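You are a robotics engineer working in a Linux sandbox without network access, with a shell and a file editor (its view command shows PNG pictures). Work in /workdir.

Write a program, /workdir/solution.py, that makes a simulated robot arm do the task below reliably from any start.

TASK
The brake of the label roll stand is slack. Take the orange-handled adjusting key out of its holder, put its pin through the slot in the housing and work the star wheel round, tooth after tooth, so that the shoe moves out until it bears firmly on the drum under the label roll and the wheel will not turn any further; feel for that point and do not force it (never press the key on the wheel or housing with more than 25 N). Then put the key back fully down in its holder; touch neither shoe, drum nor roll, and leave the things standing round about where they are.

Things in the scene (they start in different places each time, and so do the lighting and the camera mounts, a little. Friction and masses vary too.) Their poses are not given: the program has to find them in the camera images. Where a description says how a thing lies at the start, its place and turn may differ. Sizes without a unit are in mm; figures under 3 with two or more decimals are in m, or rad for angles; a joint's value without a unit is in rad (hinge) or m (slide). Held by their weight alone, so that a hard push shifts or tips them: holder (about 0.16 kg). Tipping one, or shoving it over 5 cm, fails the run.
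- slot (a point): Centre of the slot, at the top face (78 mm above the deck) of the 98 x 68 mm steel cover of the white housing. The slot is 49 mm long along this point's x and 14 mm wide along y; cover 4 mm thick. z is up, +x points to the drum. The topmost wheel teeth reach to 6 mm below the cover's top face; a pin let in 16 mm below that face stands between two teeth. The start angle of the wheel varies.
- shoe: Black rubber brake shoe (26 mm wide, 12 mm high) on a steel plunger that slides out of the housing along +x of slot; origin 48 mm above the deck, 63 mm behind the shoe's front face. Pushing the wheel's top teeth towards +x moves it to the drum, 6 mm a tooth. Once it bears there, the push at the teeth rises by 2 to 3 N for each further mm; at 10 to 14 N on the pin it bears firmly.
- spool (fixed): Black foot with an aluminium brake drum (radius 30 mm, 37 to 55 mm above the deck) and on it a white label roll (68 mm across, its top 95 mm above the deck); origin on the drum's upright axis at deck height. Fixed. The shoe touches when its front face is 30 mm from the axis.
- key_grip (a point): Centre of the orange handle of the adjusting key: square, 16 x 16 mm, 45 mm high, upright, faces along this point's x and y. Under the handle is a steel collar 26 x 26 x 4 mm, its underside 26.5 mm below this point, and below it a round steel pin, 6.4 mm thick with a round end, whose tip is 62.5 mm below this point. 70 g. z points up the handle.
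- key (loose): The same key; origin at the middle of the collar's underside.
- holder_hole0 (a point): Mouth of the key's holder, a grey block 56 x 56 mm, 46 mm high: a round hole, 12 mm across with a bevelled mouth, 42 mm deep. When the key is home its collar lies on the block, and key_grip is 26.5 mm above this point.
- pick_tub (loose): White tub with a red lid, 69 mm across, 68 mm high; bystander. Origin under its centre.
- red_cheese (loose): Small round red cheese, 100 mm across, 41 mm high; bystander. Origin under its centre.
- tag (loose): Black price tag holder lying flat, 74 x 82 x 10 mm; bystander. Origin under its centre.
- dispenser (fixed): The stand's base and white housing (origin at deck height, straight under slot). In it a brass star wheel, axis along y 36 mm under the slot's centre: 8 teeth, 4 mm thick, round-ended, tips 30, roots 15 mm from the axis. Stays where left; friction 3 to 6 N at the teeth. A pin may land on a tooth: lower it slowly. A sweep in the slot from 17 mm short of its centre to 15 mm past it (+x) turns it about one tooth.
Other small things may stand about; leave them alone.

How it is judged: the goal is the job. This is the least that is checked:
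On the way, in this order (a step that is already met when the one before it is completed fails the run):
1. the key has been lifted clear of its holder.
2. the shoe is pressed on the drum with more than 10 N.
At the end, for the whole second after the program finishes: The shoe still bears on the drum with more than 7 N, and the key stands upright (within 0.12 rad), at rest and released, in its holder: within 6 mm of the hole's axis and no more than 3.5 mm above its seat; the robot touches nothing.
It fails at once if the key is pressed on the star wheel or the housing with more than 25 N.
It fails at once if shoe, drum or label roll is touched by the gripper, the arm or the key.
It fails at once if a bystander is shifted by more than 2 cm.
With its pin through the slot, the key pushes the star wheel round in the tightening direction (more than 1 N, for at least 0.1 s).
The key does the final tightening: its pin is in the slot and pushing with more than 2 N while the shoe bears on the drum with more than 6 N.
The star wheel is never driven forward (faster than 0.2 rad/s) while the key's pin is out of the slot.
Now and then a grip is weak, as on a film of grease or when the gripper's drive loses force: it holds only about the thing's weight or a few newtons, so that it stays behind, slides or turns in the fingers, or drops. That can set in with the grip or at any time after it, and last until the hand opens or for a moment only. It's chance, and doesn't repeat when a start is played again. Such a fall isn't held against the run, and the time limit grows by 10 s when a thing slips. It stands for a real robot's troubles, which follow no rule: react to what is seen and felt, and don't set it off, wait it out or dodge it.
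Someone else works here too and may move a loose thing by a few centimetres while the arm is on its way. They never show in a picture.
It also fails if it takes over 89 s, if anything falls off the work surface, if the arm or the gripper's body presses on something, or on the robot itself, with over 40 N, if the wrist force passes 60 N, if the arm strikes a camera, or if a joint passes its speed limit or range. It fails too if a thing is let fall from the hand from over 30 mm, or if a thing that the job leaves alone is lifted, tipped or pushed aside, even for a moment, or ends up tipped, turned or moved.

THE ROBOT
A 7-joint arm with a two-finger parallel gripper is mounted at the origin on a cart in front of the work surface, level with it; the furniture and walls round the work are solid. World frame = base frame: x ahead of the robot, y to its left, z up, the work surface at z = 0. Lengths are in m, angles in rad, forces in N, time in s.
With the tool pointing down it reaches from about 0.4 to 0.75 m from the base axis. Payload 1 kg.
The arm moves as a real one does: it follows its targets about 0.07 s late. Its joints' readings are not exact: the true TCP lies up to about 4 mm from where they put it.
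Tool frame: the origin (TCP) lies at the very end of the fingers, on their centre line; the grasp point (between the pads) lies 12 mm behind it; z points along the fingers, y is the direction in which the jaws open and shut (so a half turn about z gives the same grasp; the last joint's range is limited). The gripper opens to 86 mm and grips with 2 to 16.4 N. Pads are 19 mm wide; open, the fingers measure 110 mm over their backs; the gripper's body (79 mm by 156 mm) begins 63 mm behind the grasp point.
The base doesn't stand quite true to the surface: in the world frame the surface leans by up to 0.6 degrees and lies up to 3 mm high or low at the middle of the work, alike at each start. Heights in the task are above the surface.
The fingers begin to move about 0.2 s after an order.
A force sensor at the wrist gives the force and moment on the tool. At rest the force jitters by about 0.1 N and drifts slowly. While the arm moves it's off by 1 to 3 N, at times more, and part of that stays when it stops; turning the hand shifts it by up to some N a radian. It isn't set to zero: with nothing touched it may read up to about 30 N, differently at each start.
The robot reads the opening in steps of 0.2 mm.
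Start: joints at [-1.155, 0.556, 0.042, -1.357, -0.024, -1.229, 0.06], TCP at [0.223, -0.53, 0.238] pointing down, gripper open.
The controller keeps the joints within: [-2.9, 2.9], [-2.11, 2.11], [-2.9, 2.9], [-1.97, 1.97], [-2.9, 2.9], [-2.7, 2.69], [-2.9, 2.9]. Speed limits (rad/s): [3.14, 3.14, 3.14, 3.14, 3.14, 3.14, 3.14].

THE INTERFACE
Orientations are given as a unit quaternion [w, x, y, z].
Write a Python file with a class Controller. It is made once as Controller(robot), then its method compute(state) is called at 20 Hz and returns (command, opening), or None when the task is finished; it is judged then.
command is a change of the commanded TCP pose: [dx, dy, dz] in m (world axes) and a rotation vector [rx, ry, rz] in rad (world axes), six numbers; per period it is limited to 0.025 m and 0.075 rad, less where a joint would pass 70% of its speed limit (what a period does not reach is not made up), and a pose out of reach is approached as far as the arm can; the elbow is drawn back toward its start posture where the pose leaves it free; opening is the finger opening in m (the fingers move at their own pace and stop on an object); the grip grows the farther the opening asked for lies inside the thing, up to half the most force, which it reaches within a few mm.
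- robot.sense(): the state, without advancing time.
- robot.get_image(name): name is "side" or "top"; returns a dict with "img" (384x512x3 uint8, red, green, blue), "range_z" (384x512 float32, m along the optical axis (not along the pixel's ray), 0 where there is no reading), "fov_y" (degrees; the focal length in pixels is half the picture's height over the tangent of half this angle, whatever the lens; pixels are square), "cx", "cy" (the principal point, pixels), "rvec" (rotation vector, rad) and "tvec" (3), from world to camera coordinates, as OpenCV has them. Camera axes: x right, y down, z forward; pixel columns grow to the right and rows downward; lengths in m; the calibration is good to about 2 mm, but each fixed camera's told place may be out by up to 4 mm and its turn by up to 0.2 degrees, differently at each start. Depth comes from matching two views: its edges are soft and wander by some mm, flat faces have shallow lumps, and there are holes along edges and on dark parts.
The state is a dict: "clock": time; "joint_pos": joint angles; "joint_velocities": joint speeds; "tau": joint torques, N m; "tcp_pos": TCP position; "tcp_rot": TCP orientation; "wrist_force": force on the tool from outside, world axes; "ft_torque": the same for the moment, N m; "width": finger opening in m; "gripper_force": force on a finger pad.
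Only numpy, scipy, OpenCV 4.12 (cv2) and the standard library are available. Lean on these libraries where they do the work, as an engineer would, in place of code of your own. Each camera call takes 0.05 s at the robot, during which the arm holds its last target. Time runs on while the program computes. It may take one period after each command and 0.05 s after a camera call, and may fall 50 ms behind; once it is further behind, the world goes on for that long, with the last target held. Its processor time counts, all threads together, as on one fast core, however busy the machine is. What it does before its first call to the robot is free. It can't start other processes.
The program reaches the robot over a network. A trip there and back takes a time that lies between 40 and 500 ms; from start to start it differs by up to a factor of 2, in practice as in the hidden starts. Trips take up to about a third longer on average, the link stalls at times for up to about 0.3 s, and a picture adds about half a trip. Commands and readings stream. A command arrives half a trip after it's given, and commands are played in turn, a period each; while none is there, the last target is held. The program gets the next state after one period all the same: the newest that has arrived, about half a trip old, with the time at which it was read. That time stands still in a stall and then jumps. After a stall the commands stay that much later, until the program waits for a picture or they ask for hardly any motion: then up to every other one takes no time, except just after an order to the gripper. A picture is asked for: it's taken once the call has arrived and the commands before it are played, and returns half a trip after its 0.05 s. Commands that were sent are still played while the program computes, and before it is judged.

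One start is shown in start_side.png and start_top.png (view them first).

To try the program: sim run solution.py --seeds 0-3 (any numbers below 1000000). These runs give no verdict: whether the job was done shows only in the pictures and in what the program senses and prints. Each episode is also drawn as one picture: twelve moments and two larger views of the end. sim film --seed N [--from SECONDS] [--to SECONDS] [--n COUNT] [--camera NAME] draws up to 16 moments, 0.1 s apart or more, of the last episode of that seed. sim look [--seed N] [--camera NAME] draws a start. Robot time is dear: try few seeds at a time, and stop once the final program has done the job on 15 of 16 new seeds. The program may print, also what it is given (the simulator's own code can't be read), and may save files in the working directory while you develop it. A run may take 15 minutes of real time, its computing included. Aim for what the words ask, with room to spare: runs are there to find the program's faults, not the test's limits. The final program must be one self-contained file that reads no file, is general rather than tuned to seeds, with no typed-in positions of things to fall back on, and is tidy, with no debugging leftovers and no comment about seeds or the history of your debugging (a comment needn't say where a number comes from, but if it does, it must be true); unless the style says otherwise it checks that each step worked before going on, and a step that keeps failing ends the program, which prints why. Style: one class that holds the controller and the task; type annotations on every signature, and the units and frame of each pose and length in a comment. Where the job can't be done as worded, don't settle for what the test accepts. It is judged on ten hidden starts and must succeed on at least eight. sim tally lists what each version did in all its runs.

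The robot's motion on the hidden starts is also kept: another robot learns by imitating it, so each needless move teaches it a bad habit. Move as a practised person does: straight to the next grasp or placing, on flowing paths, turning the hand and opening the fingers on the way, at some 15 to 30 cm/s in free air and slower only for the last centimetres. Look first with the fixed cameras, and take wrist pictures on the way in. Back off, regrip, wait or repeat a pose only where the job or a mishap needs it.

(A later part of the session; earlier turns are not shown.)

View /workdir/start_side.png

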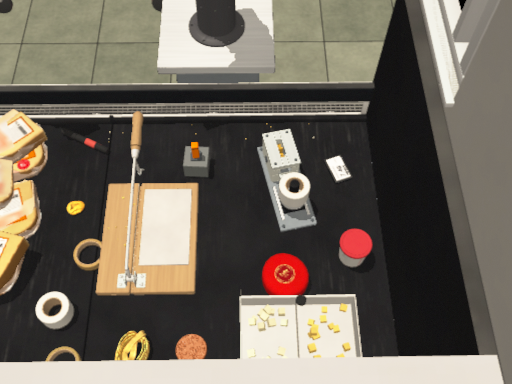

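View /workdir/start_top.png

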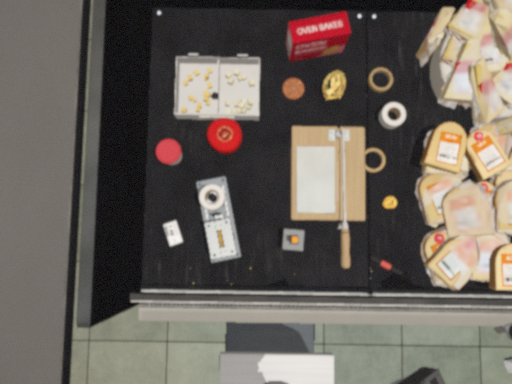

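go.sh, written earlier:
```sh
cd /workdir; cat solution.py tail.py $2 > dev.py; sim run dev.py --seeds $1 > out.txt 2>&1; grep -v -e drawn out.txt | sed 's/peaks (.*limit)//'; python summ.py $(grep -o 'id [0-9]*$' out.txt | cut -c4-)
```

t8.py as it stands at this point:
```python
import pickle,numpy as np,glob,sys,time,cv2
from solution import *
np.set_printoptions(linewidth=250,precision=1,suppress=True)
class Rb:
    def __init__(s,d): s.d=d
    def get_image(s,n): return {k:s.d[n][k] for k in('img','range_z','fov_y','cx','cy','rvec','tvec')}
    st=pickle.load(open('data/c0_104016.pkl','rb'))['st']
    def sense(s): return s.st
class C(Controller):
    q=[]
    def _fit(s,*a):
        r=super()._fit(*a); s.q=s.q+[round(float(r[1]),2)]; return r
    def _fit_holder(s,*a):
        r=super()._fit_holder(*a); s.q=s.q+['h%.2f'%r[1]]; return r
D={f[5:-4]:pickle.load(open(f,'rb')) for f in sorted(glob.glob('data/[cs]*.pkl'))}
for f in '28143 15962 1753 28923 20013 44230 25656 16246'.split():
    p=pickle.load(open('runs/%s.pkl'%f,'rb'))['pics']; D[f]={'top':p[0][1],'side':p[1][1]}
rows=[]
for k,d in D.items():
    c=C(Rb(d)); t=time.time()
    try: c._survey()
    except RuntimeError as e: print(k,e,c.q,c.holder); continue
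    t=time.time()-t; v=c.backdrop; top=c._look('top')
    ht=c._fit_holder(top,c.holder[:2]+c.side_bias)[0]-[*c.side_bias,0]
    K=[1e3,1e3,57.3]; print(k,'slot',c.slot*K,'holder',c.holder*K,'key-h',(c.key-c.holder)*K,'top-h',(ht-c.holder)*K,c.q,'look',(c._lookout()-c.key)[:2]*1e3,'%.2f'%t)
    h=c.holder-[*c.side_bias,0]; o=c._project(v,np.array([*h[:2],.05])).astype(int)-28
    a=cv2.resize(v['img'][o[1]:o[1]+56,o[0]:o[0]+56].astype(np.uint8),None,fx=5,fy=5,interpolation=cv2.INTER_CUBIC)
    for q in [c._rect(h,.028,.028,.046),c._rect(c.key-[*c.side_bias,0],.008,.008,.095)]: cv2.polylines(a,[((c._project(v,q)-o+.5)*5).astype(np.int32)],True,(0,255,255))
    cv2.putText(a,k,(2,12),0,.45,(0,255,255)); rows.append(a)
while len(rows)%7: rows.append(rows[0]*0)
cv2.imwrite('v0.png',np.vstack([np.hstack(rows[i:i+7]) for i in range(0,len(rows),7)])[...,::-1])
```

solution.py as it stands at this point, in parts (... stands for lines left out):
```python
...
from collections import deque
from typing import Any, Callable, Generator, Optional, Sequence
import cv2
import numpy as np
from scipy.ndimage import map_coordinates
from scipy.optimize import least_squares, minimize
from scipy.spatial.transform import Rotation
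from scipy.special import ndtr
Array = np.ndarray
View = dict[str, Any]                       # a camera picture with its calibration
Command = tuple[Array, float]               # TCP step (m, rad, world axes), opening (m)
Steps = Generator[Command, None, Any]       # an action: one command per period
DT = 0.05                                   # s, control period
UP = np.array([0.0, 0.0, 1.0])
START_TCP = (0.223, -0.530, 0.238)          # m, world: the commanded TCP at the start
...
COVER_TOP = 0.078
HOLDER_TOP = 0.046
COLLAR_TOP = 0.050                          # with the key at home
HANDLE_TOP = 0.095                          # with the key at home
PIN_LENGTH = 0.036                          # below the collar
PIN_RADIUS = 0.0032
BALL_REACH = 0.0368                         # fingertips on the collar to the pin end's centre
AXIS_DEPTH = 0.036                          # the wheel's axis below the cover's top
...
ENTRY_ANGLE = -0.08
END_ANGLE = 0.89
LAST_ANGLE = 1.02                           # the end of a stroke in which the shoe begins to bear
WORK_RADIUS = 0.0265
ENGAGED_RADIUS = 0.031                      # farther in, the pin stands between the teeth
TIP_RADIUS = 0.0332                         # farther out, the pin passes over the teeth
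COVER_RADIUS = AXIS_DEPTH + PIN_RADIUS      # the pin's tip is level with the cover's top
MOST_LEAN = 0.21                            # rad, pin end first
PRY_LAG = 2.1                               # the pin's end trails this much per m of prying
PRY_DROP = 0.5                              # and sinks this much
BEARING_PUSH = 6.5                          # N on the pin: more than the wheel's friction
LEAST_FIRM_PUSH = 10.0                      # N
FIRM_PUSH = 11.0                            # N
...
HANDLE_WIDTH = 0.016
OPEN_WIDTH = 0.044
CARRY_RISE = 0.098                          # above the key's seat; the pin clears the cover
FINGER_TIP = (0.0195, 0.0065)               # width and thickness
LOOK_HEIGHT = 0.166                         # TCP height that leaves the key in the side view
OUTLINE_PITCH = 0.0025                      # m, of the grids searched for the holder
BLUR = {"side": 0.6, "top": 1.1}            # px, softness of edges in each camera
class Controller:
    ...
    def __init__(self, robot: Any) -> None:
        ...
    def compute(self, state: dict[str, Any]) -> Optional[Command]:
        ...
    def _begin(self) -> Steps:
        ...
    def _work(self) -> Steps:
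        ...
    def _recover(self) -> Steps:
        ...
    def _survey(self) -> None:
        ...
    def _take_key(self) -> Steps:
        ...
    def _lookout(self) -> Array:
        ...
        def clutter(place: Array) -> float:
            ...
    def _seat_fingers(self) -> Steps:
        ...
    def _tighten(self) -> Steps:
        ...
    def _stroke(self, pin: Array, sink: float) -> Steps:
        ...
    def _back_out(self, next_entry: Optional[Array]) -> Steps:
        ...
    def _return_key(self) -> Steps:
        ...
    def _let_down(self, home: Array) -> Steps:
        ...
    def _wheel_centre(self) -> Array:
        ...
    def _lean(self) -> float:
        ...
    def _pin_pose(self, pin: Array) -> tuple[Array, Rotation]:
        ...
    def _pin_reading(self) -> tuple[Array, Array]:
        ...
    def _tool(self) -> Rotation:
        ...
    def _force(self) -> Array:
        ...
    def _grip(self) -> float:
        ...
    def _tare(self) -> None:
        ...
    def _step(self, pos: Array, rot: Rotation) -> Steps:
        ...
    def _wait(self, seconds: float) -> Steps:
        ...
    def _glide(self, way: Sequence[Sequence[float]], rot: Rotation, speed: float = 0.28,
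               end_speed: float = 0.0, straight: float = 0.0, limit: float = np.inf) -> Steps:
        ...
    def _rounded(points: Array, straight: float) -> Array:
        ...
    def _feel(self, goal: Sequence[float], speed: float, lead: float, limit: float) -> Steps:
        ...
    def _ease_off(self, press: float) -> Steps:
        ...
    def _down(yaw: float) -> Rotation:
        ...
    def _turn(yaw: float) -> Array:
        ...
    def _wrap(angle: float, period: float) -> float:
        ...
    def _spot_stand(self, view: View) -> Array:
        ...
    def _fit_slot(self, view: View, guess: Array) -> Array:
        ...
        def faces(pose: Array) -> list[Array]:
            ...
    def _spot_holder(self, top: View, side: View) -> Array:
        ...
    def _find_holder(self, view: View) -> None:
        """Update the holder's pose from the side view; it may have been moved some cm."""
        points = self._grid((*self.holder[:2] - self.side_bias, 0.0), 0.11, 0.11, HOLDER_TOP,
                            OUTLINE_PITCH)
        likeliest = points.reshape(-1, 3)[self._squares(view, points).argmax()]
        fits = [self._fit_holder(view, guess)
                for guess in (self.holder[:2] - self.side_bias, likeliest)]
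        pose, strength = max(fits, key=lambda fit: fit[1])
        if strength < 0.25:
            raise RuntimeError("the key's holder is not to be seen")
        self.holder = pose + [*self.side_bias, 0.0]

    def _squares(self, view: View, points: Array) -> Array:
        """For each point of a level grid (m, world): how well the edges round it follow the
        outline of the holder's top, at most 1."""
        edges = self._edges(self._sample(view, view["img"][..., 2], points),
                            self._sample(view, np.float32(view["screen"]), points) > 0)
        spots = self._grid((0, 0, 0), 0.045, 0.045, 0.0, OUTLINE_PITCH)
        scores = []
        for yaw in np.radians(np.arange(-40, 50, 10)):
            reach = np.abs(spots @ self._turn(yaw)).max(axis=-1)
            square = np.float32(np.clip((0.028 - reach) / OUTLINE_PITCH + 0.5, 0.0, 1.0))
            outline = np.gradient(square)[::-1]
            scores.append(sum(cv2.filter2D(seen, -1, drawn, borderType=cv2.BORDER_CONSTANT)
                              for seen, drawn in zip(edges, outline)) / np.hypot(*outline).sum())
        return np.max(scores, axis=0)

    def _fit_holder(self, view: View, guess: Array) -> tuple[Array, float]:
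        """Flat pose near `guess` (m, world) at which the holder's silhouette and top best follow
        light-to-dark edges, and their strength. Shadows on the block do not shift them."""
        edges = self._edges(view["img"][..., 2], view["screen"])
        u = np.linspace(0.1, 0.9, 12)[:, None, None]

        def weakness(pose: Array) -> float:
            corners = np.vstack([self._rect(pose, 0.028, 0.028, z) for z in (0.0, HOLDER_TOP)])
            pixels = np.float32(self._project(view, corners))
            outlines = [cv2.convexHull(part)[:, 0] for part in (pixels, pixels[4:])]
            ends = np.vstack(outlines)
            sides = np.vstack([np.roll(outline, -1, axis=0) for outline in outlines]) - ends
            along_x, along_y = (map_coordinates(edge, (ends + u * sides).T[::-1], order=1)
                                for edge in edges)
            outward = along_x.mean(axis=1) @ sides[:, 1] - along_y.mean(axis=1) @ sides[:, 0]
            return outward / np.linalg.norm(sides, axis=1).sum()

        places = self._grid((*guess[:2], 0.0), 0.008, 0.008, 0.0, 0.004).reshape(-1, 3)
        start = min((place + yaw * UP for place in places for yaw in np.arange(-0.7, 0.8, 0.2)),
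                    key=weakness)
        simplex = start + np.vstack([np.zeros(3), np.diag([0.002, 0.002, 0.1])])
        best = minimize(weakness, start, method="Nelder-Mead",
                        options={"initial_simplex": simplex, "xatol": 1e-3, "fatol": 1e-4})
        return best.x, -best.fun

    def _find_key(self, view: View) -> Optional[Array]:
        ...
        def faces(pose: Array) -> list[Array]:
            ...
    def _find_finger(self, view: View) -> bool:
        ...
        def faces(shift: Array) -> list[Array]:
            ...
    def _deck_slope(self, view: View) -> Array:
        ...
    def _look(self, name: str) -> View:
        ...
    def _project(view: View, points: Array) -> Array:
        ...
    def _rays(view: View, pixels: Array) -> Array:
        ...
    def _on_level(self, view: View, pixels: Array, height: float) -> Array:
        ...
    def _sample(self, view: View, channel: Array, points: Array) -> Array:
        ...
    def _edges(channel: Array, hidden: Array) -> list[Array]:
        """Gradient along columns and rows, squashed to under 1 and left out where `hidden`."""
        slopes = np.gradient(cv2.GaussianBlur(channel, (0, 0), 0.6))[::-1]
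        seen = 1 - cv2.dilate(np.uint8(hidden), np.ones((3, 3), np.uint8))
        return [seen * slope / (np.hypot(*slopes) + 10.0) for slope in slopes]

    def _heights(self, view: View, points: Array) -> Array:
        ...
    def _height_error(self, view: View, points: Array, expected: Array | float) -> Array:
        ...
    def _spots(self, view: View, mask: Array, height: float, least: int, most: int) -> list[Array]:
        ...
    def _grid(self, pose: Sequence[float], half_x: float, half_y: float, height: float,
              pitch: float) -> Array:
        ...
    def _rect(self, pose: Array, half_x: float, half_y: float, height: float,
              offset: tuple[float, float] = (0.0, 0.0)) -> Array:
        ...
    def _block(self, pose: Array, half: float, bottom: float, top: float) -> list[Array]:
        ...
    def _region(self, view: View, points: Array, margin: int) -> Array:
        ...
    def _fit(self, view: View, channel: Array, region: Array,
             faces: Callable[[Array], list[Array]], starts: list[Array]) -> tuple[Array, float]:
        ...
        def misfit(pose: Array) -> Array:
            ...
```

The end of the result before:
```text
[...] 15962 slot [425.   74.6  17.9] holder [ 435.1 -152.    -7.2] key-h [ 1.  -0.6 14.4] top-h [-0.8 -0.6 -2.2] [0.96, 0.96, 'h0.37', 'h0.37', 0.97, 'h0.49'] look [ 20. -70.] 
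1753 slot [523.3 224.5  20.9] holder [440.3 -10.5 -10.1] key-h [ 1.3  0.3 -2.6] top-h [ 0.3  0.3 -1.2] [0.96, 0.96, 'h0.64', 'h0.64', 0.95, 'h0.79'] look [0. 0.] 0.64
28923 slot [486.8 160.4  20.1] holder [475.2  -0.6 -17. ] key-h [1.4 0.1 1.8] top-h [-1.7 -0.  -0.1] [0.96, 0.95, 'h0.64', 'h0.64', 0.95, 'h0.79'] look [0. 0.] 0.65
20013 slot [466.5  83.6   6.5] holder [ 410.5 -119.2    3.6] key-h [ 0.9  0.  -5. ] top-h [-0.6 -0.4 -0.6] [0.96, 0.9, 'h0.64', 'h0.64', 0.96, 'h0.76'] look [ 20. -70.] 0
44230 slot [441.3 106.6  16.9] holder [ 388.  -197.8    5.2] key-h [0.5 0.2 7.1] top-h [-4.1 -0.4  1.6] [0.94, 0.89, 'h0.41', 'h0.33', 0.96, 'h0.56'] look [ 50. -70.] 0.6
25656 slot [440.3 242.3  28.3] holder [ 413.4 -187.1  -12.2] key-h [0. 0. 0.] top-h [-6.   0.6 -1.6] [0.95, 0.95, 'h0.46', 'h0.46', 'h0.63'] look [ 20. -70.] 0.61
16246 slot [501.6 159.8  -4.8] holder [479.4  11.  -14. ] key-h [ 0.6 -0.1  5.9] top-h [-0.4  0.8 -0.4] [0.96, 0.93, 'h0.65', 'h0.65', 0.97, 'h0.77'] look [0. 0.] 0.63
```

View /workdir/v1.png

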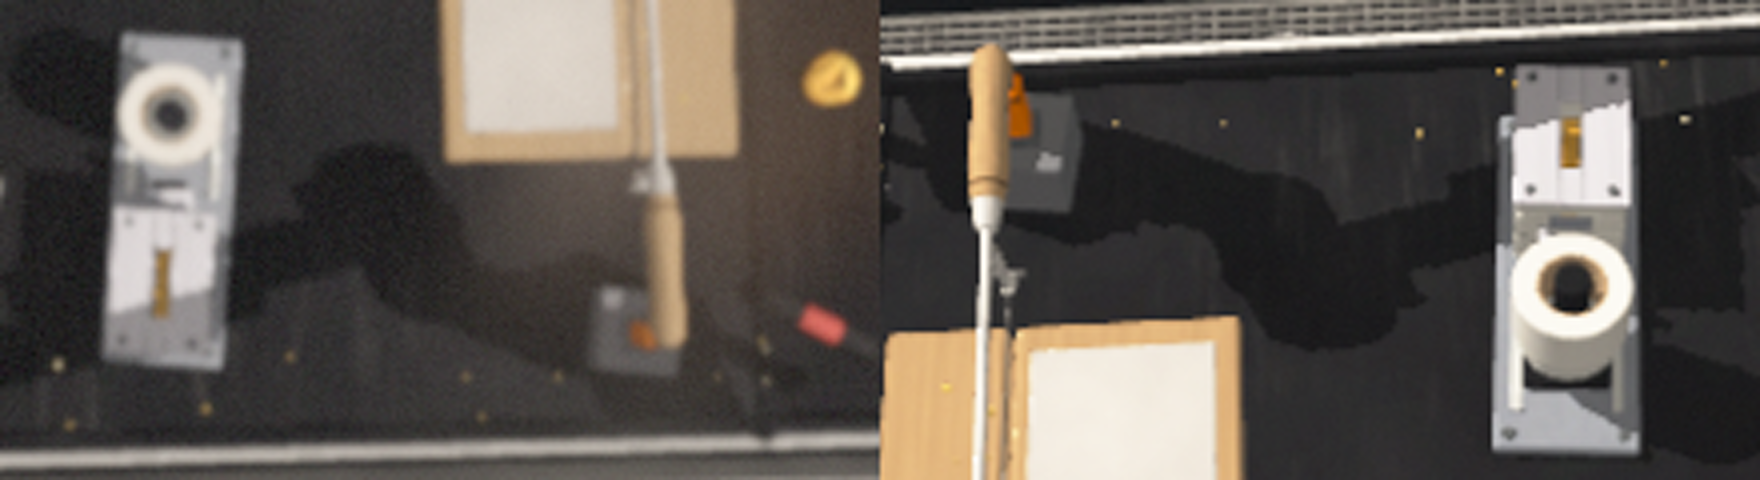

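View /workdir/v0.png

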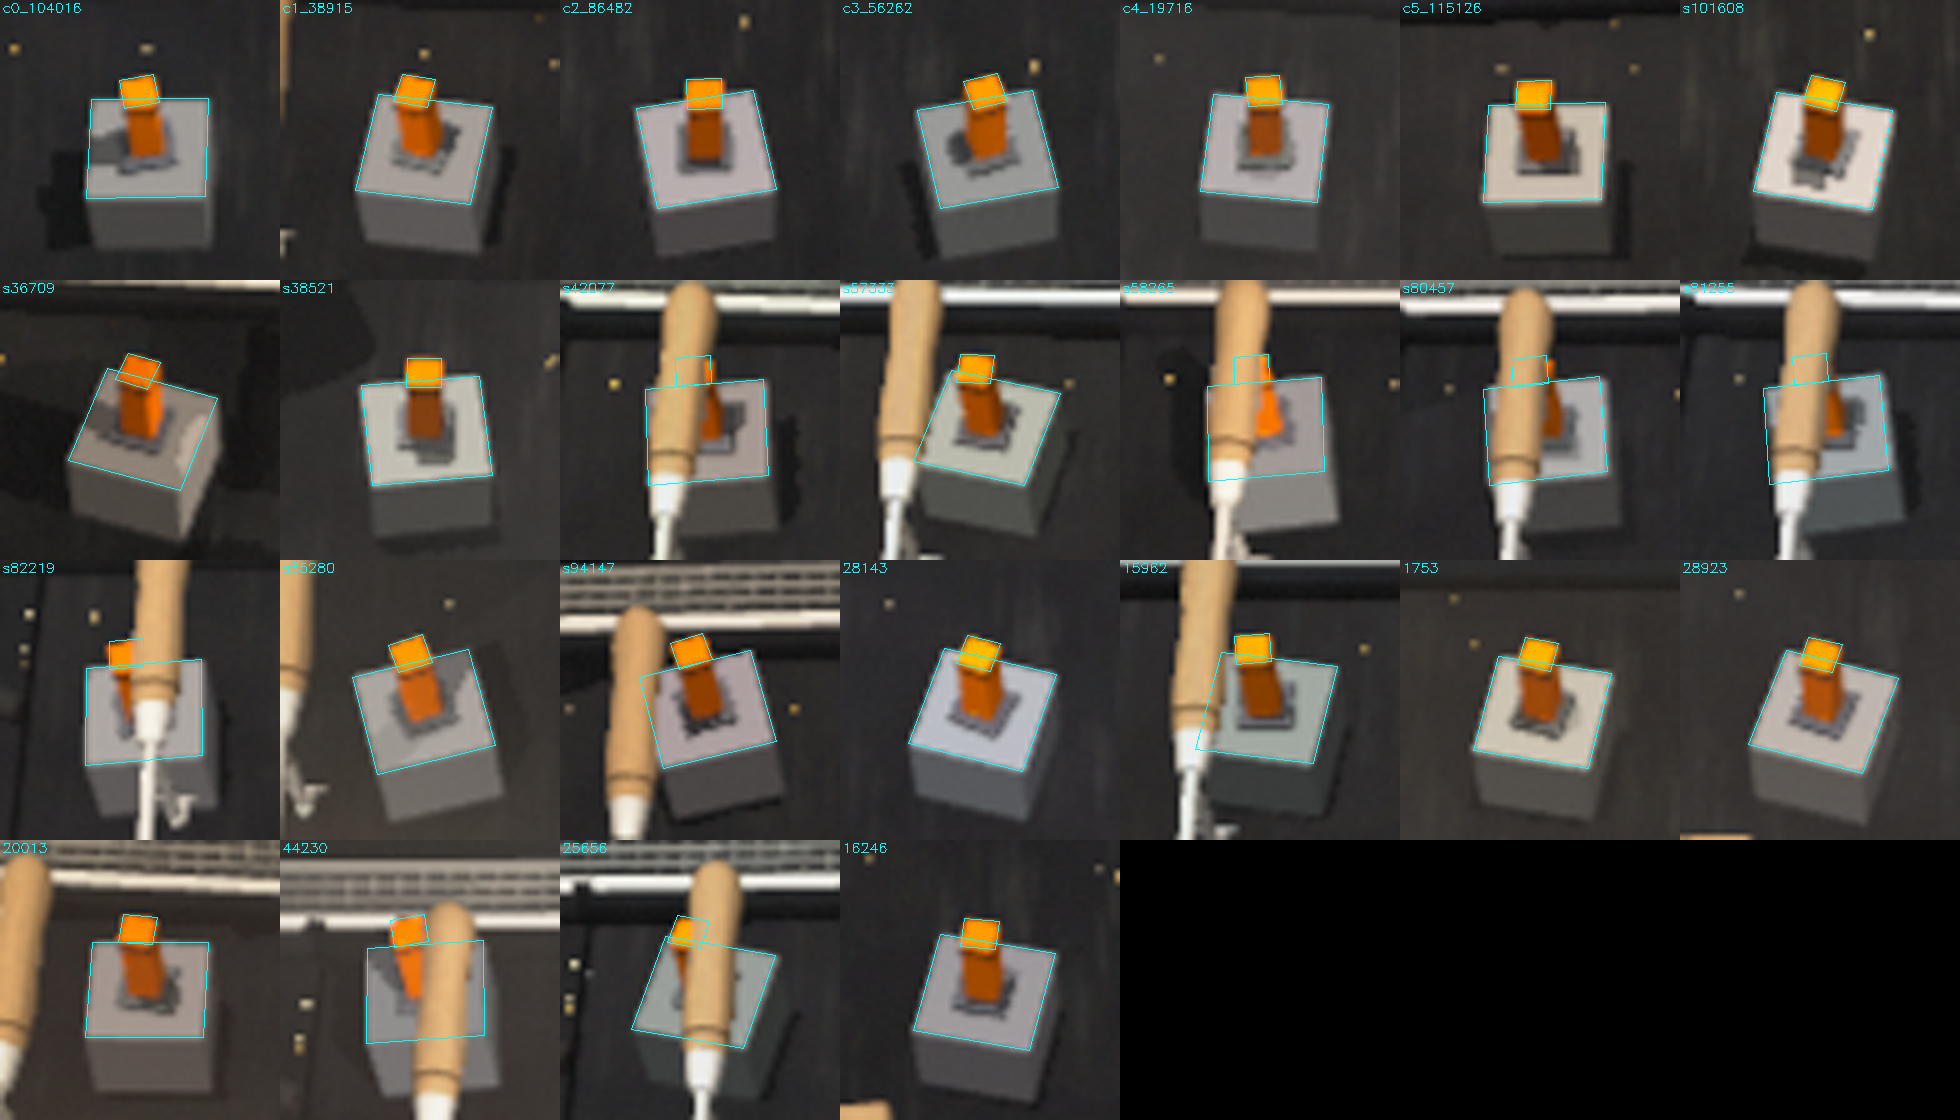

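```bash
cd /workdir; python - <<'E'
s=open('solution.py').read()
def rep(a,b):
    global s
    assert a in s,a
    s=s.replace(a,b)
rep("np.hypot(*slopes) + 10.0","np.hypot(*slopes) + 5.0")
rep('''        return np.max(scores, axis=0)
''','''        raised = cv2.blur(np.float32(~(self._heights(view, points) < HOLDER_TOP / 2)), (15, 15))
        return np.max(scores, axis=0) * raised
''')
rep('''        outline of the holder's top, at most 1."""''','''        outline of the holder's top, at most 1, and less where bare deck is seen inside."""''')
rep('''        return max(fits, key''','''        return max(fits, key''') if 0 else 0
rep('''        start = min((place + yaw * UP for place in places for yaw in np.arange(-0.7, 0.8, 0.2)),''','''        start = min((place + yaw * UP for place in places for yaw in np.arange(-0.7, 0.8, 0.2)),''')
open('solution.py','w').write(s)
E
python t8.py | cut -c1-170 | grep -e s111 -e s42 -e s57 -e s58 -e s8 -e s94 -e 15962 -e 44230 -e 25656 -e c5; cat > t9.py <<'E'
import pickle,numpy as np,glob,sys,time,cv2
from solution import *
np.set_printoptions(linewidth=250,precision=1,suppress=True)
class Rb:
    def get_image(s,n): return {k:s.v[k] for k in('img','range_z','fov_y','cx','cy','rvec','tvec')}
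    def sense(s): return s.st
class C(Controller):
    q=[]
    def _fit(s,*a):
        r=super()._fit(*a); s.q=s.q+[round(float(r[1]),2)]; return r
    def _fit_holder(s,*a):
        r=super()._fit_holder(*a); s.q=s.q+['h%.2f'%r[1]]; return r
K=[1e3,1e3,57.3]
for id in sys.argv[1:]:
    d=pickle.load(open('runs/%s.pkl'%id,'rb')); rb=Rb(); rb.st=d['pics'][0][2]; c=C(rb); c.side_bias=d['bias']; h0=d['log'][0]['key'].copy(); print('==',id,h0*K)
    for n,v,st,w,pos in d['pics'][1:5]:
        rb.v=v; rb.st=st; v=c._look('side'); o=[]
        for sh in([0,0,0],[.03,.03,0],[-.02,-.04,0]):
            c.q=[]; c.holder=h0+sh; t=time.time()
            try: k=c._find_key(v)
            except RuntimeError as e: k=None; o.append(e)
            o.append((c.holder-h0)[:2]*1e3)
            if not any(sh): q=c.q
        c.q=[]; f=pos[2]>.155 and pos[2]<.2 and c._find_finger(v)
        print('  ',w,*o,q,k is not None,f,c.q,c.hand_bias*1e3,'%.2f'%(time.time()-t))
E
python t9.py 15962 20013 28143 1753 28923 16246 30400 11744
```

```text
c5_115126 slot [434.2 105.8  25.3] holder [449.2 -86.6  -1.1] key-h [1.7 0.6 0.1] top-h [-0.7 -0.6 -0.2] [0.95, 0.95, 'h0.73', 'h0.73', 0.94, 'h0.88'] look [0. 0.] 0.69
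s111226 slot [445.1 161.3  -4. ] holder [ 402.8 -170.7   -4.9] key-h [-0.7 -2.   1.1] top-h [-0.8 -0.  -2.2] [0.92, 0.69, 'h0.36', 'h0.36', 0.97, 'h0.47'] look [ 50. -70.
s42077 slot [434.8 191.3  38.2] holder [ 422.  -174.5    7.5] key-h [0. 0. 0.] top-h [-3.6 -2.  -6.8] [0.96, 0.94, 'h0.47', 'h0.39', 'h0.54'] look [ 20. -70.] 0.64
s57333 slot [495.3 150.7  10. ] holder [ 427.7 -148.   -13.3] key-h [ 0.6 -0.1 11.9] top-h [-3.3 -0.2 -2.8] [0.96, 0.94, 'h0.51', 'h0.52', 0.96, 'h0.63'] look [ 20. -70.]
s58265 slot [441.6  32.3  35.1] holder [ 429.4 -170.2    6.2] key-h [0. 0. 0.] top-h [-3.4 -5.3 -0.7] [0.96, 0.87, 'h0.51', 'h0.45', 'h0.43'] look [ 20. -70.] 0.64
s80457 slot [446.5  92.    4.4] holder [ 417.5 -173.2    7.3] key-h [ 0.  0. -0.] top-h [-4.2 -0.1 -5.9] [0.95, 0.93, 'h0.45', 'h0.44', 'h0.70'] look [ 20. -70.] 0.63
s81255 slot [550.5 150.2  20.9] holder [ 422.3 -171.6    8.2] key-h [0. 0. 0.] top-h [-1.4  0.3 -1.5] [0.95, 0.92, 'h0.53', 'h0.53', 'h0.62'] look [ 20. -70.] 0.64
s82219 slot [571.1 144.7  35.8] holder [ 449.8 -192.2    5.1] key-h [ 0.  0. -0.] top-h [ 3.7  0.8 -0.4] [0.96, 0.91, 'h0.60', 'h0.60', 'h0.55'] look [20. 70.] 0.64
s85280 slot [457.9 164.1  51.9] holder [ 465.3 -119.1   15.9] key-h [-0.1 -0.4  4.5] top-h [-1.2 -0.4 -0.9] [0.95, 0.86, 'h0.78', 'h0.78', 0.97, 'h0.85'] look [0. 0.] 0.6
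s94147 slot [427.6  81.3   8.6] holder [ 398.  -147.2   14.8] key-h [ 1.  -1.4  4.4] top-h [-2.7  0.1 -1.5] [0.95, 0.93, 'h0.54', 'h0.54', 0.95, 'h0.67'] look [ 50. -70.]
15962 slot [425.   74.6  17.9] holder [ 434.5 -152.    -8.1] key-h [ 1.6 -0.5 15.2] top-h [-0.2 -0.2 -0.8] [0.96, 0.96, 'h0.45', 'h0.45', 0.97, 'h0.56'] look [ 20. -70.] 
44230 slot [441.3 106.6  16.9] holder [ 388.1 -197.8    5.1] key-h [0.4 0.2 7.2] top-h [-4.  -0.3  1.7] [0.94, 0.89, 'h0.48', 'h0.39', 0.96, 'h0.66'] look [ 50. -70.] 0.6
25656 slot [440.3 242.3  28.3] holder [ 413.2 -187.2  -12.3] key-h [ 0.  0. -0.] top-h [-5.8  0.5 -2.1] [0.95, 0.95, 'h0.54', 'h0.54', 'h0.72'] look [ 20. -70.] 0.62
== 15962 [ 436.4 -151.5    9. ]
    [-1.7  0.2] [-1.7  0.2] [-1.7  0.2] ['h0.45', 'h0.45', 0.97] True False [] [0. 0.] 0.17
    [-0.5  0.7] [-0.5  0.7] [-0.5  0.7] ['h0.37', 'h0.37', 0.96] True False [0.63] [0. 0.] 0.16
== 20013 [ 410.8 -119.8   -1.5]
    [-0.7  0. ] [-0.7  0. ] [-0.7  0. ] ['h0.75', 'h0.75', 0.96] True False [] [0. 0.] 0.15
    [-0.9 -0.2] [-0.9 -0.2] [-0.9 -0.2] ['h0.73', 'h0.73', 0.96] True False [0.33] [0. 0.] 0.15
    [-0.9  0.1] [-0.9  0.1] [-0.9  0.1] ['h0.77', 'h0.77'] False False [] [0. 0.] 0.14
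    [-0.9 -0.1] [-0.9 -0.1] [-0.9 -0.1] ['h0.71', 'h0.71', 0.96] True False [0.36] [0. 0.] 0.22
== 28143 [466.1   2.8 -17.3]
    [-1.   0.1] [-1.   0.1] [-1.   0.1] ['h0.76', 'h0.76', 0.96] True False [] [0. 0.] 0.15
    [-0.8 -0.2] [-0.8 -0.2] [-0.8 -0.2] ['h0.73', 'h0.73', 0.97] True True [0.93] [4.6 2.7] 0.16
    [-0.3 -0.2] [-0.3 -0.2] [-0.3 -0.2] ['h0.82', 'h0.82'] False False [] [4.6 2.7] 0.13
    [-0.8 -0.2] [-0.8 -0.2] [-0.8 -0.2] ['h0.74', 'h0.74', 0.96] True True [0.97] [6.  2.7] 0.15
== 1753 [441.5  -9.9 -12.8]
    [-1.4 -0.3] [-1.4 -0.3] [-1.4 -0.3] ['h0.73', 'h0.73', 0.95] True False [] [0. 0.] 0.15
    [-1.1 -0.2] [-1.1 -0.2] [-1.1 -0.2] ['h0.68', 'h0.68', 0.96] True True [0.98] [ 0.5 -0.7] 0.15
    [-1.  -0.2] [-1.  -0.2] [-1.  -0.2] ['h0.76', 'h0.76'] False False [] [ 0.5 -0.7] 0.13
    [-1.2 -0.1] [-1.2 -0.1] [-1.2 -0.1] ['h0.68', 'h0.68', 0.96] True True [0.98] [ 2.  -0.5] 0.15
== 28923 [475.7  -0.7 -15.5]
    [-1.4 -0.3] [-1.4 -0.3] [-1.4 -0.3] ['h0.74', 'h0.74', 0.95] True False [] [0. 0.] 0.15
    [-1.  -0.3] [-1.  -0.3] [-1.  -0.3] ['h0.72', 'h0.72', 0.95] True True [0.98] [5.5 2.8] 0.17
    [-1.2 -0.2] [-1.2 -0.2] [-1.2 -0.2] ['h0.80', 'h0.80'] False False [] [5.5 2.8] 0.13
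    [-0.6 -0.4] [-0.6 -0.4] [-0.6 -0.4] ['h0.73', 'h0.73', 0.94] True True [0.99] [6.9 3.1] 0.18
== 16246 [480.   11.4  -8. ]
    [-0.9  0.1] [-0.9  0.1] [-0.9  0.1] ['h0.75', 'h0.75', 0.97] True False [] [0. 0.] 0.15
    [-0.4  0.3] [-0.4  0.3] [-0.4  0.3] ['h0.70', 'h0.70', 0.93] True True [0.99] [0.4 2.8] 0.16
    [-0.4  0.3] [-0.4  0.3] [-0.4  0.3] ['h0.78', 'h0.78'] False False [] [0.4 2.8] 0.13
    [-0.4  0.4] [-0.4  0.4] [-0.4  0.4] ['h0.70', 'h0.70', 0.94] True True [0.99] [1.7 2.4] 0.16
== 30400 [464.7  56.2  16.8]
    [-0.8  0.8] [-0.8  0.8] [-0.8  0.8] ['h0.76', 'h0.76', 0.96] True False [] [0. 0.] 0.16
    [-0.5  0.6] [-0.5  0.6] [-0.5  0.6] ['h0.68', 'h0.68', 0.96] True True [0.96] [0.8 0.5] 0.16
    [-2.8  0.5] [-2.8  0.5] [-2.8  0.5] ['h0.65', 'h0.65'] False False [] [0.8 0.5] 0.16
    [-0.7 -0.4] [-0.7 -0.4] [-0.7 -0.4] ['h0.63', 'h0.63', 0.97] True True [0.91] [4.5 4.4] 0.16
== 11744 [450.2 -86.7  -1.2]
    [-1.8  0. ] [-1.8  0. ] [-1.8  0. ] ['h0.72', 'h0.72', 0.94] True False [] [0. 0.] 0.15
    [-1.8 -0.2] [-1.8 -0.2] [-1.8 -0.2] ['h0.70', 'h0.70', 0.95] True True [0.9] [1.7 0.9] 0.19
    [-4.7  0.3] [-4.7  0.3] [-4.7  0.3] ['h0.78', 'h0.78'] False False [] [1.7 0.9] 0.15
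    [-4.9  0. ] [-4.9  0. ] [-4.9  0. ] ['h0.71', 'h0.71', 0.94] True True [0.9] [3.5 1.7] 0.21
```

```bash
cd /workdir; python - <<'E'
s=open('solution.py').read()
def rep(a,b):
    global s
    assert a in s,a
    s=s.replace(a,b)
rep('''        points = self._grid((*self.holder[:2] - self.side_bias, 0.0), 0.11, 0.11, HOLDER_TOP,
                            OUTLINE_PITCH)
        likeliest = points.reshape(-1, 3)[self._squares(view, points).argmax()]
        fits = [self._fit_holder(view, guess)
                for guess in (self.holder[:2] - self.side_bias, likeliest)]
        pose, strength = max(fits, key=lambda fit: fit[1])
''','''        last = self.holder[:2] - self.side_bias
        points = self._grid((*last, 0.0), 0.11, 0.11, HOLDER_TOP, OUTLINE_PITCH)
        likeliest = points.reshape(-1, 3)[self._squares(view, points).argmax(), :2]
        guesses = [last] if np.linalg.norm(likeliest - last) < 0.006 else [last, likeliest]
        pose, strength = max((self._fit_holder(view, guess) for guess in guesses),
                             key=lambda fit: fit[1])
''')
open('solution.py','w').write(s)
E
bash go.sh 6,7,8,10,11,12,20,31
```

```text
seed 6: ran (44.78 s, 1.16 s of it while the program computed)
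  : {'wrist_N': 14.71, 'joint_speed': 0.35}
  printed:
    The brake is firm and the key is back in its holder.
    id 28143
seed 7: ran (29.96 s, 1.23 s of it while the program computed)
  : {'wrist_N': 11.82, 'joint_speed': 0.25}
  printed:
    The brake is firm and the key is back in its holder.
    id 15962
seed 8: ran (35.78 s, 1.38 s of it while the program computed)
  : {'wrist_N': 13.99, 'joint_speed': 0.34}
  printed:
    The brake is firm and the key is back in its holder.
    id 1753
seed 10: ran (31.84 s, 1.26 s of it while the program computed)
  : {'wrist_N': 18.54, 'joint_speed': 0.3}
  printed:
    The brake is firm and the key is back in its holder.
    id 20013
seed 11: ran (28.45 s, 1.43 s of it while the program computed)
  : {'wrist_N': 16.88, 'joint_speed': 0.26}
  printed:
    The brake is firm and the key is back in its holder.
    id 44230
seed 12: ran (27.42 s, 1.02 s of it while the program computed)
  : {'wrist_N': 14.96, 'joint_speed': 0.37}
  printed:
    The brake is firm and the key is back in its holder.
    id 25656
seed 20: ran (31.16 s, 1.06 s of it while the program computed)
  : {'wrist_N': 15.89, 'joint_speed': 0.32}
  printed:
    The brake is firm and the key is back in its holder.
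    id 62909
seed 31: ran (33.13 s, 1.14 s of it while the program computed)
  : {'wrist_N': 14.13, 'joint_speed': 0.31}
  printed:
    The brake is firm and the key is back in its holder.
    id 60482
8 run
== 28143 slot [578.1 135.6  19.7] slope [0.3 2.4] seat 50.9 hb [3.6 3.2] key [(466.0, 3.1, -17.3), (466.2, 3.0, -18.9), (466.3, 2.9, -13.6)] j4 -1.90
   take_key 0.5 (6.5s) F 14.5 
   st 9.8 (5.0s) first [17.8 -0.2 26.0] [ 2.8 -0.1  0.9] amax 53 r 25.2-32.4 push med 4.0 max 7.2 back -2.2 |F| 8.3 fy 1.0 w 16.2 g 8.9
   st 15.8 (3.6s) first [-5.2 -0.2 31.0] [1.7 0.6 2.7] amax 53 r 25.0-32.2 push med 2.1 max 4.5 back -1.1 |F| 4.6 fy 0.9 w 16.0 g 8.7
   st 20.1 (3.1s) first [16.9 -1.3 26.7] [2.0 0.1 0.5] amax 51 r 25.3-32.6 push med 3.6 max 6.6 back -1.2 |F| 7.8 fy 0.9 w 16.0 g 8.8
   st 24.2 (3.4s) first [-7.1 -0.0 25.7] [ 2.3 -0.3  0.7] amax 53 r 24.5-32.1 push med 2.3 max 4.7 back -2.5 |F| 4.7 fy -1.1 w 16.0 g 8.9
   st 28.5 (3.1s) first [18.4  0.5 26.5] [1.7 0.5 1.1] amax 52 r 25.2-32.7 push med 3.4 max 6.1 back -2.2 |F| 7.3 fy -0.7 w 16.0 g 8.9
   st 32.4 (3.2s) first [-5.5 -0.1 30.5] [1.2 0.2 1.9] amax 18 r 25.2-26.8 push med 10.2 max 10.8 back 9.0 |F| 11.4 fy 0.8 w 19.9 g 8.4
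   return_key 36.1 (6.1s) F 2.2 last held dz 0.8 w 16.0 F [ 0.2 -0.3 -0.0]
== 15962 slot [425.0  74.6  17.9] slope [-2.9  4.1] seat 50.0 hb [3.9 2.6] key [(436.1, -152.5, 7.1), (436.2, -152.7, 6.6), (434.4, -151.3, 12.3)] j4 -1.96
   take_key 0.4 (5.9s) F 11.3 
   st 9.3 (4.5s) first [-3.4 -0.2 32.3] [-0.2 -0.7  2.2] amax 53 r 24.9-32.1 push med 3.1 max 4.8 back -0.8 |F| 5.0 fy -1.0 w 16.2 g 8.8
   st 14.8 (3.0s) first [10.6 -0.2 26.1] [2.3 0.1 0.7] amax 52 r 25.2-28.7 push med 3.6 max 4.6 back -1.1 |F| 4.6 fy 0.8 w 16.2 g 8.8
   st 18.6 (2.6s) first [10.2 -0.7 25.9] [2.9 0.2 0.7] amax 37 r 25.3-28.6 push med 4.9 max 11.6 back 2.4 |F| 12.0 fy 1.1 w 16.2 g 8.2
   return_key 21.6 (6.0s) F 2.3 last held dz 0.8 w 16.0 F [ 0.6 -0.1 -0.3]
== 1753 slot [523.3 224.5  20.9] slope [-3.1  2.5] seat 51.0 hb [-0.4 -1.2] key [(441.5, -10.2, -12.8), (441.6, -10.1, -12.9), (441.1, -10.6, -8.7)] j4 -1.95
   take_key 0.4 (6.2s) F 14.1 
   st 9.8 (4.5s) first [-4.5 -0.0 29.4] [1.9 0.0 1.5] amax 53 r 27.3-29.0 push med 3.5 max 4.0 back -0.9 |F| 4.3 fy 1.3 w 16.2 g 8.8
   st 15.2 (3.4s) first [ 8.5  0.0 26.0] [2.3 0.7 1.4] amax 53 r 25.0-29.8 push med 3.4 max 4.4 back -1.1 |F| 4.7 fy 1.1 w 16.2 g 8.7
   st 19.5 (3.1s) first [ 8.4 -0.8 26.0] [ 2.2 -0.1  0.4] amax 51 r 25.0-33.2 push med 3.2 max 4.5 back -4.5 |F| 5.9 fy 0.7 w 16.2 g 8.2
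   st 23.4 (3.4s) first [20.1 -0.2 26.3] [ 1.8 -0.4  1.0] amax 55 r 25.2-27.9 push med 4.0 max 13.8 back -0.6 |F| 13.8 fy 0.9 w 16.0 g 8.5
   return_key 27.3 (6.1s) F 2.2 last held dz 0.8 w 16.0 F [ 0.6  0.8 -0.4]
== 20013 slot [466.5  83.6   6.5] slope [-2.0  5.7] seat 50.3 hb [2.6 4.3] key [(411.4, -119.2, -1.4), (411.5, -118.6, -2.6), (410.5, -119.4, 1.8)] j4 -1.96
   take_key 0.6 (6.6s) F 18.4 
   st 10.2 (4.5s) first [13.4 -0.4 26.0] [2.8 0.0 0.5] amax 53 r 25.1-31.6 push med 3.7 max 4.5 back -1.3 |F| 4.6 fy 1.0 w 16.0 g 8.6
   st 15.5 (3.2s) first [10.1 -0.3 26.0] [ 2.0 -0.4  0.2] amax 52 r 25.0-29.6 push med 3.7 max 4.6 back -0.4 |F| 4.6 fy 0.7 w 16.0 g 8.8
   st 19.6 (2.9s) first [ 8.4 -0.2 26.1] [ 2.2 -0.2  0.1] amax 47 r 25.0-29.6 push med 3.9 max 13.9 back 2.8 |F| 14.2 fy -0.8 w 16.0 g 8.7
   return_key 23.0 (6.4s) F 2.7 last held dz 0.8 w 16.0 F [-0.1  1.3 -0.2]
== 44230 slot [441.3 106.6  16.9] slope [-4.0  4.7] seat 49.9 hb [ 2.7 -0.7] key [(388.5, -197.6, 12.1), (389.8, -197.7, 15.1)] j4 -1.95
   take_key 0.6 (6.1s) F 15.2 
   st 10.1 (4.5s) first [-4.4  0.8 36.1] [0.5 0.2 2.0] amax 53 r 28.0-34.6 push med 4.1 max 5.0 back -1.0 |F| 5.0 fy 0.6 w 16.0 g 8.2
   st 15.5 (3.2s) first [15.3 -0.0 25.8] [2.1 0.1 1.0] amax 26 r 24.5-24.9 push med 8.9 max 11.2 back 10.1 |F| 12.5 fy 0.7 w 19.7 g 8.2
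   return_key 19.3 (6.5s) F 16.8 last held dz 0.8 w 16.0 F [-0.3  0.7  0.3]
== 25656 slot [440.3 242.3  28.3] slope [-2.6  5.3] seat 49.8 hb [4.8 2.7] key [(413.2, -187.2, -12.3), (413.4, -186.3, -10.7), (413.0, -186.3, -13.4)] j4 -1.96
   take_key 0.5 (5.9s) F 15.8 
   st 10.0 (4.4s) first [-4.3 -0.7 30.4] [ 1.1 -1.5  1.8] amax 52 r 24.9-28.8 push med 4.3 max 5.0 back -1.1 |F| 5.4 fy -1.8 w 16.0 g 8.2
   st 15.3 (2.7s) first [10.7 -1.4 25.6] [ 2.6 -0.0  0.3] amax 44 r 25.0-28.6 push med 4.0 max 14.0 back 4.4 |F| 14.4 fy 1.0 w 16.0 g 8.7
   return_key 18.5 (6.8s) F 2.3 last held dz 0.8 w 16.0 F [-0.3  1.0 -0.3]
== 62909 slot [445.1 161.3  -4.0] slope [-4.1  2.2] seat 50.0 hb [ 3.7 -2.8] key [(402.1, -172.7, -3.8), (402.5, -172.7, -1.2), (402.4, -171.1, -0.3)] j4 -1.95
   take_key 0.5 (6.1s) F 14.8 
   st 10.0 (4.3s) first [21.5 -0.2 25.6] [ 3.3 -0.0  1.1] amax 52 r 24.9-29.1 push med 3.9 max 4.9 back -0.7 |F| 4.9 fy -1.0 w 16.0 g 8.7
   st 15.2 (3.0s) first [10.6 -0.4 26.1] [ 1.9 -0.8  0.5] amax 52 r 25.1-29.3 push med 3.8 max 4.7 back -1.2 |F| 4.8 fy -0.8 w 16.0 g 8.7
   st 19.1 (2.6s) first [10.8 -0.4 25.5] [3.9 0.1 0.6] amax 40 r 25.1-29.1 push med 4.5 max 14.3 back 7.0 |F| 14.8 fy 0.8 w 16.0 g 8.9
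   return_key 22.0 (6.6s) F 4.8 last held dz 0.8 w 16.0 F [ 0.8 -0.1  0.1]
== 60482 slot [434.8 191.3  38.2] slope [-3.1  4.0] seat 49.8 hb [3.3 0.6] key [(422.0, -174.5, 7.5), (422.2, -172.6, 5.6), (422.1, -172.5, 6.6)] j4 -1.96
   take_key 0.5 (6.0s) F 12.6 
   st 9.9 (5.9s) first [-3.0  1.1 32.9] [0.7 0.0 2.0] amax 52 r 25.6-32.9 push med 2.6 max 4.5 back -0.9 |F| 13.8 fy 1.0 w 16.0 g 8.2
   st 16.7 (2.9s) first [ 9.8 -0.3 26.0] [2.4 0.2 0.7] amax 52 r 25.3-29.6 push med 4.2 max 4.7 back -1.5 |F| 4.8 fy -1.2 w 17.1 g 8.2
   st 20.5 (3.2s) first [ 9.2 -0.1 26.0] [ 2.2 -0.3  0.7] amax 50 r 25.4-28.9 push med 4.4 max 13.0 back 2.7 |F| 13.2 fy 0.7 w 17.1 g 8.2
   return_key 24.1 (6.6s) F 2.4 last held dz 0.8 w 16.0 F [-0.1  0.0  0.1]
```

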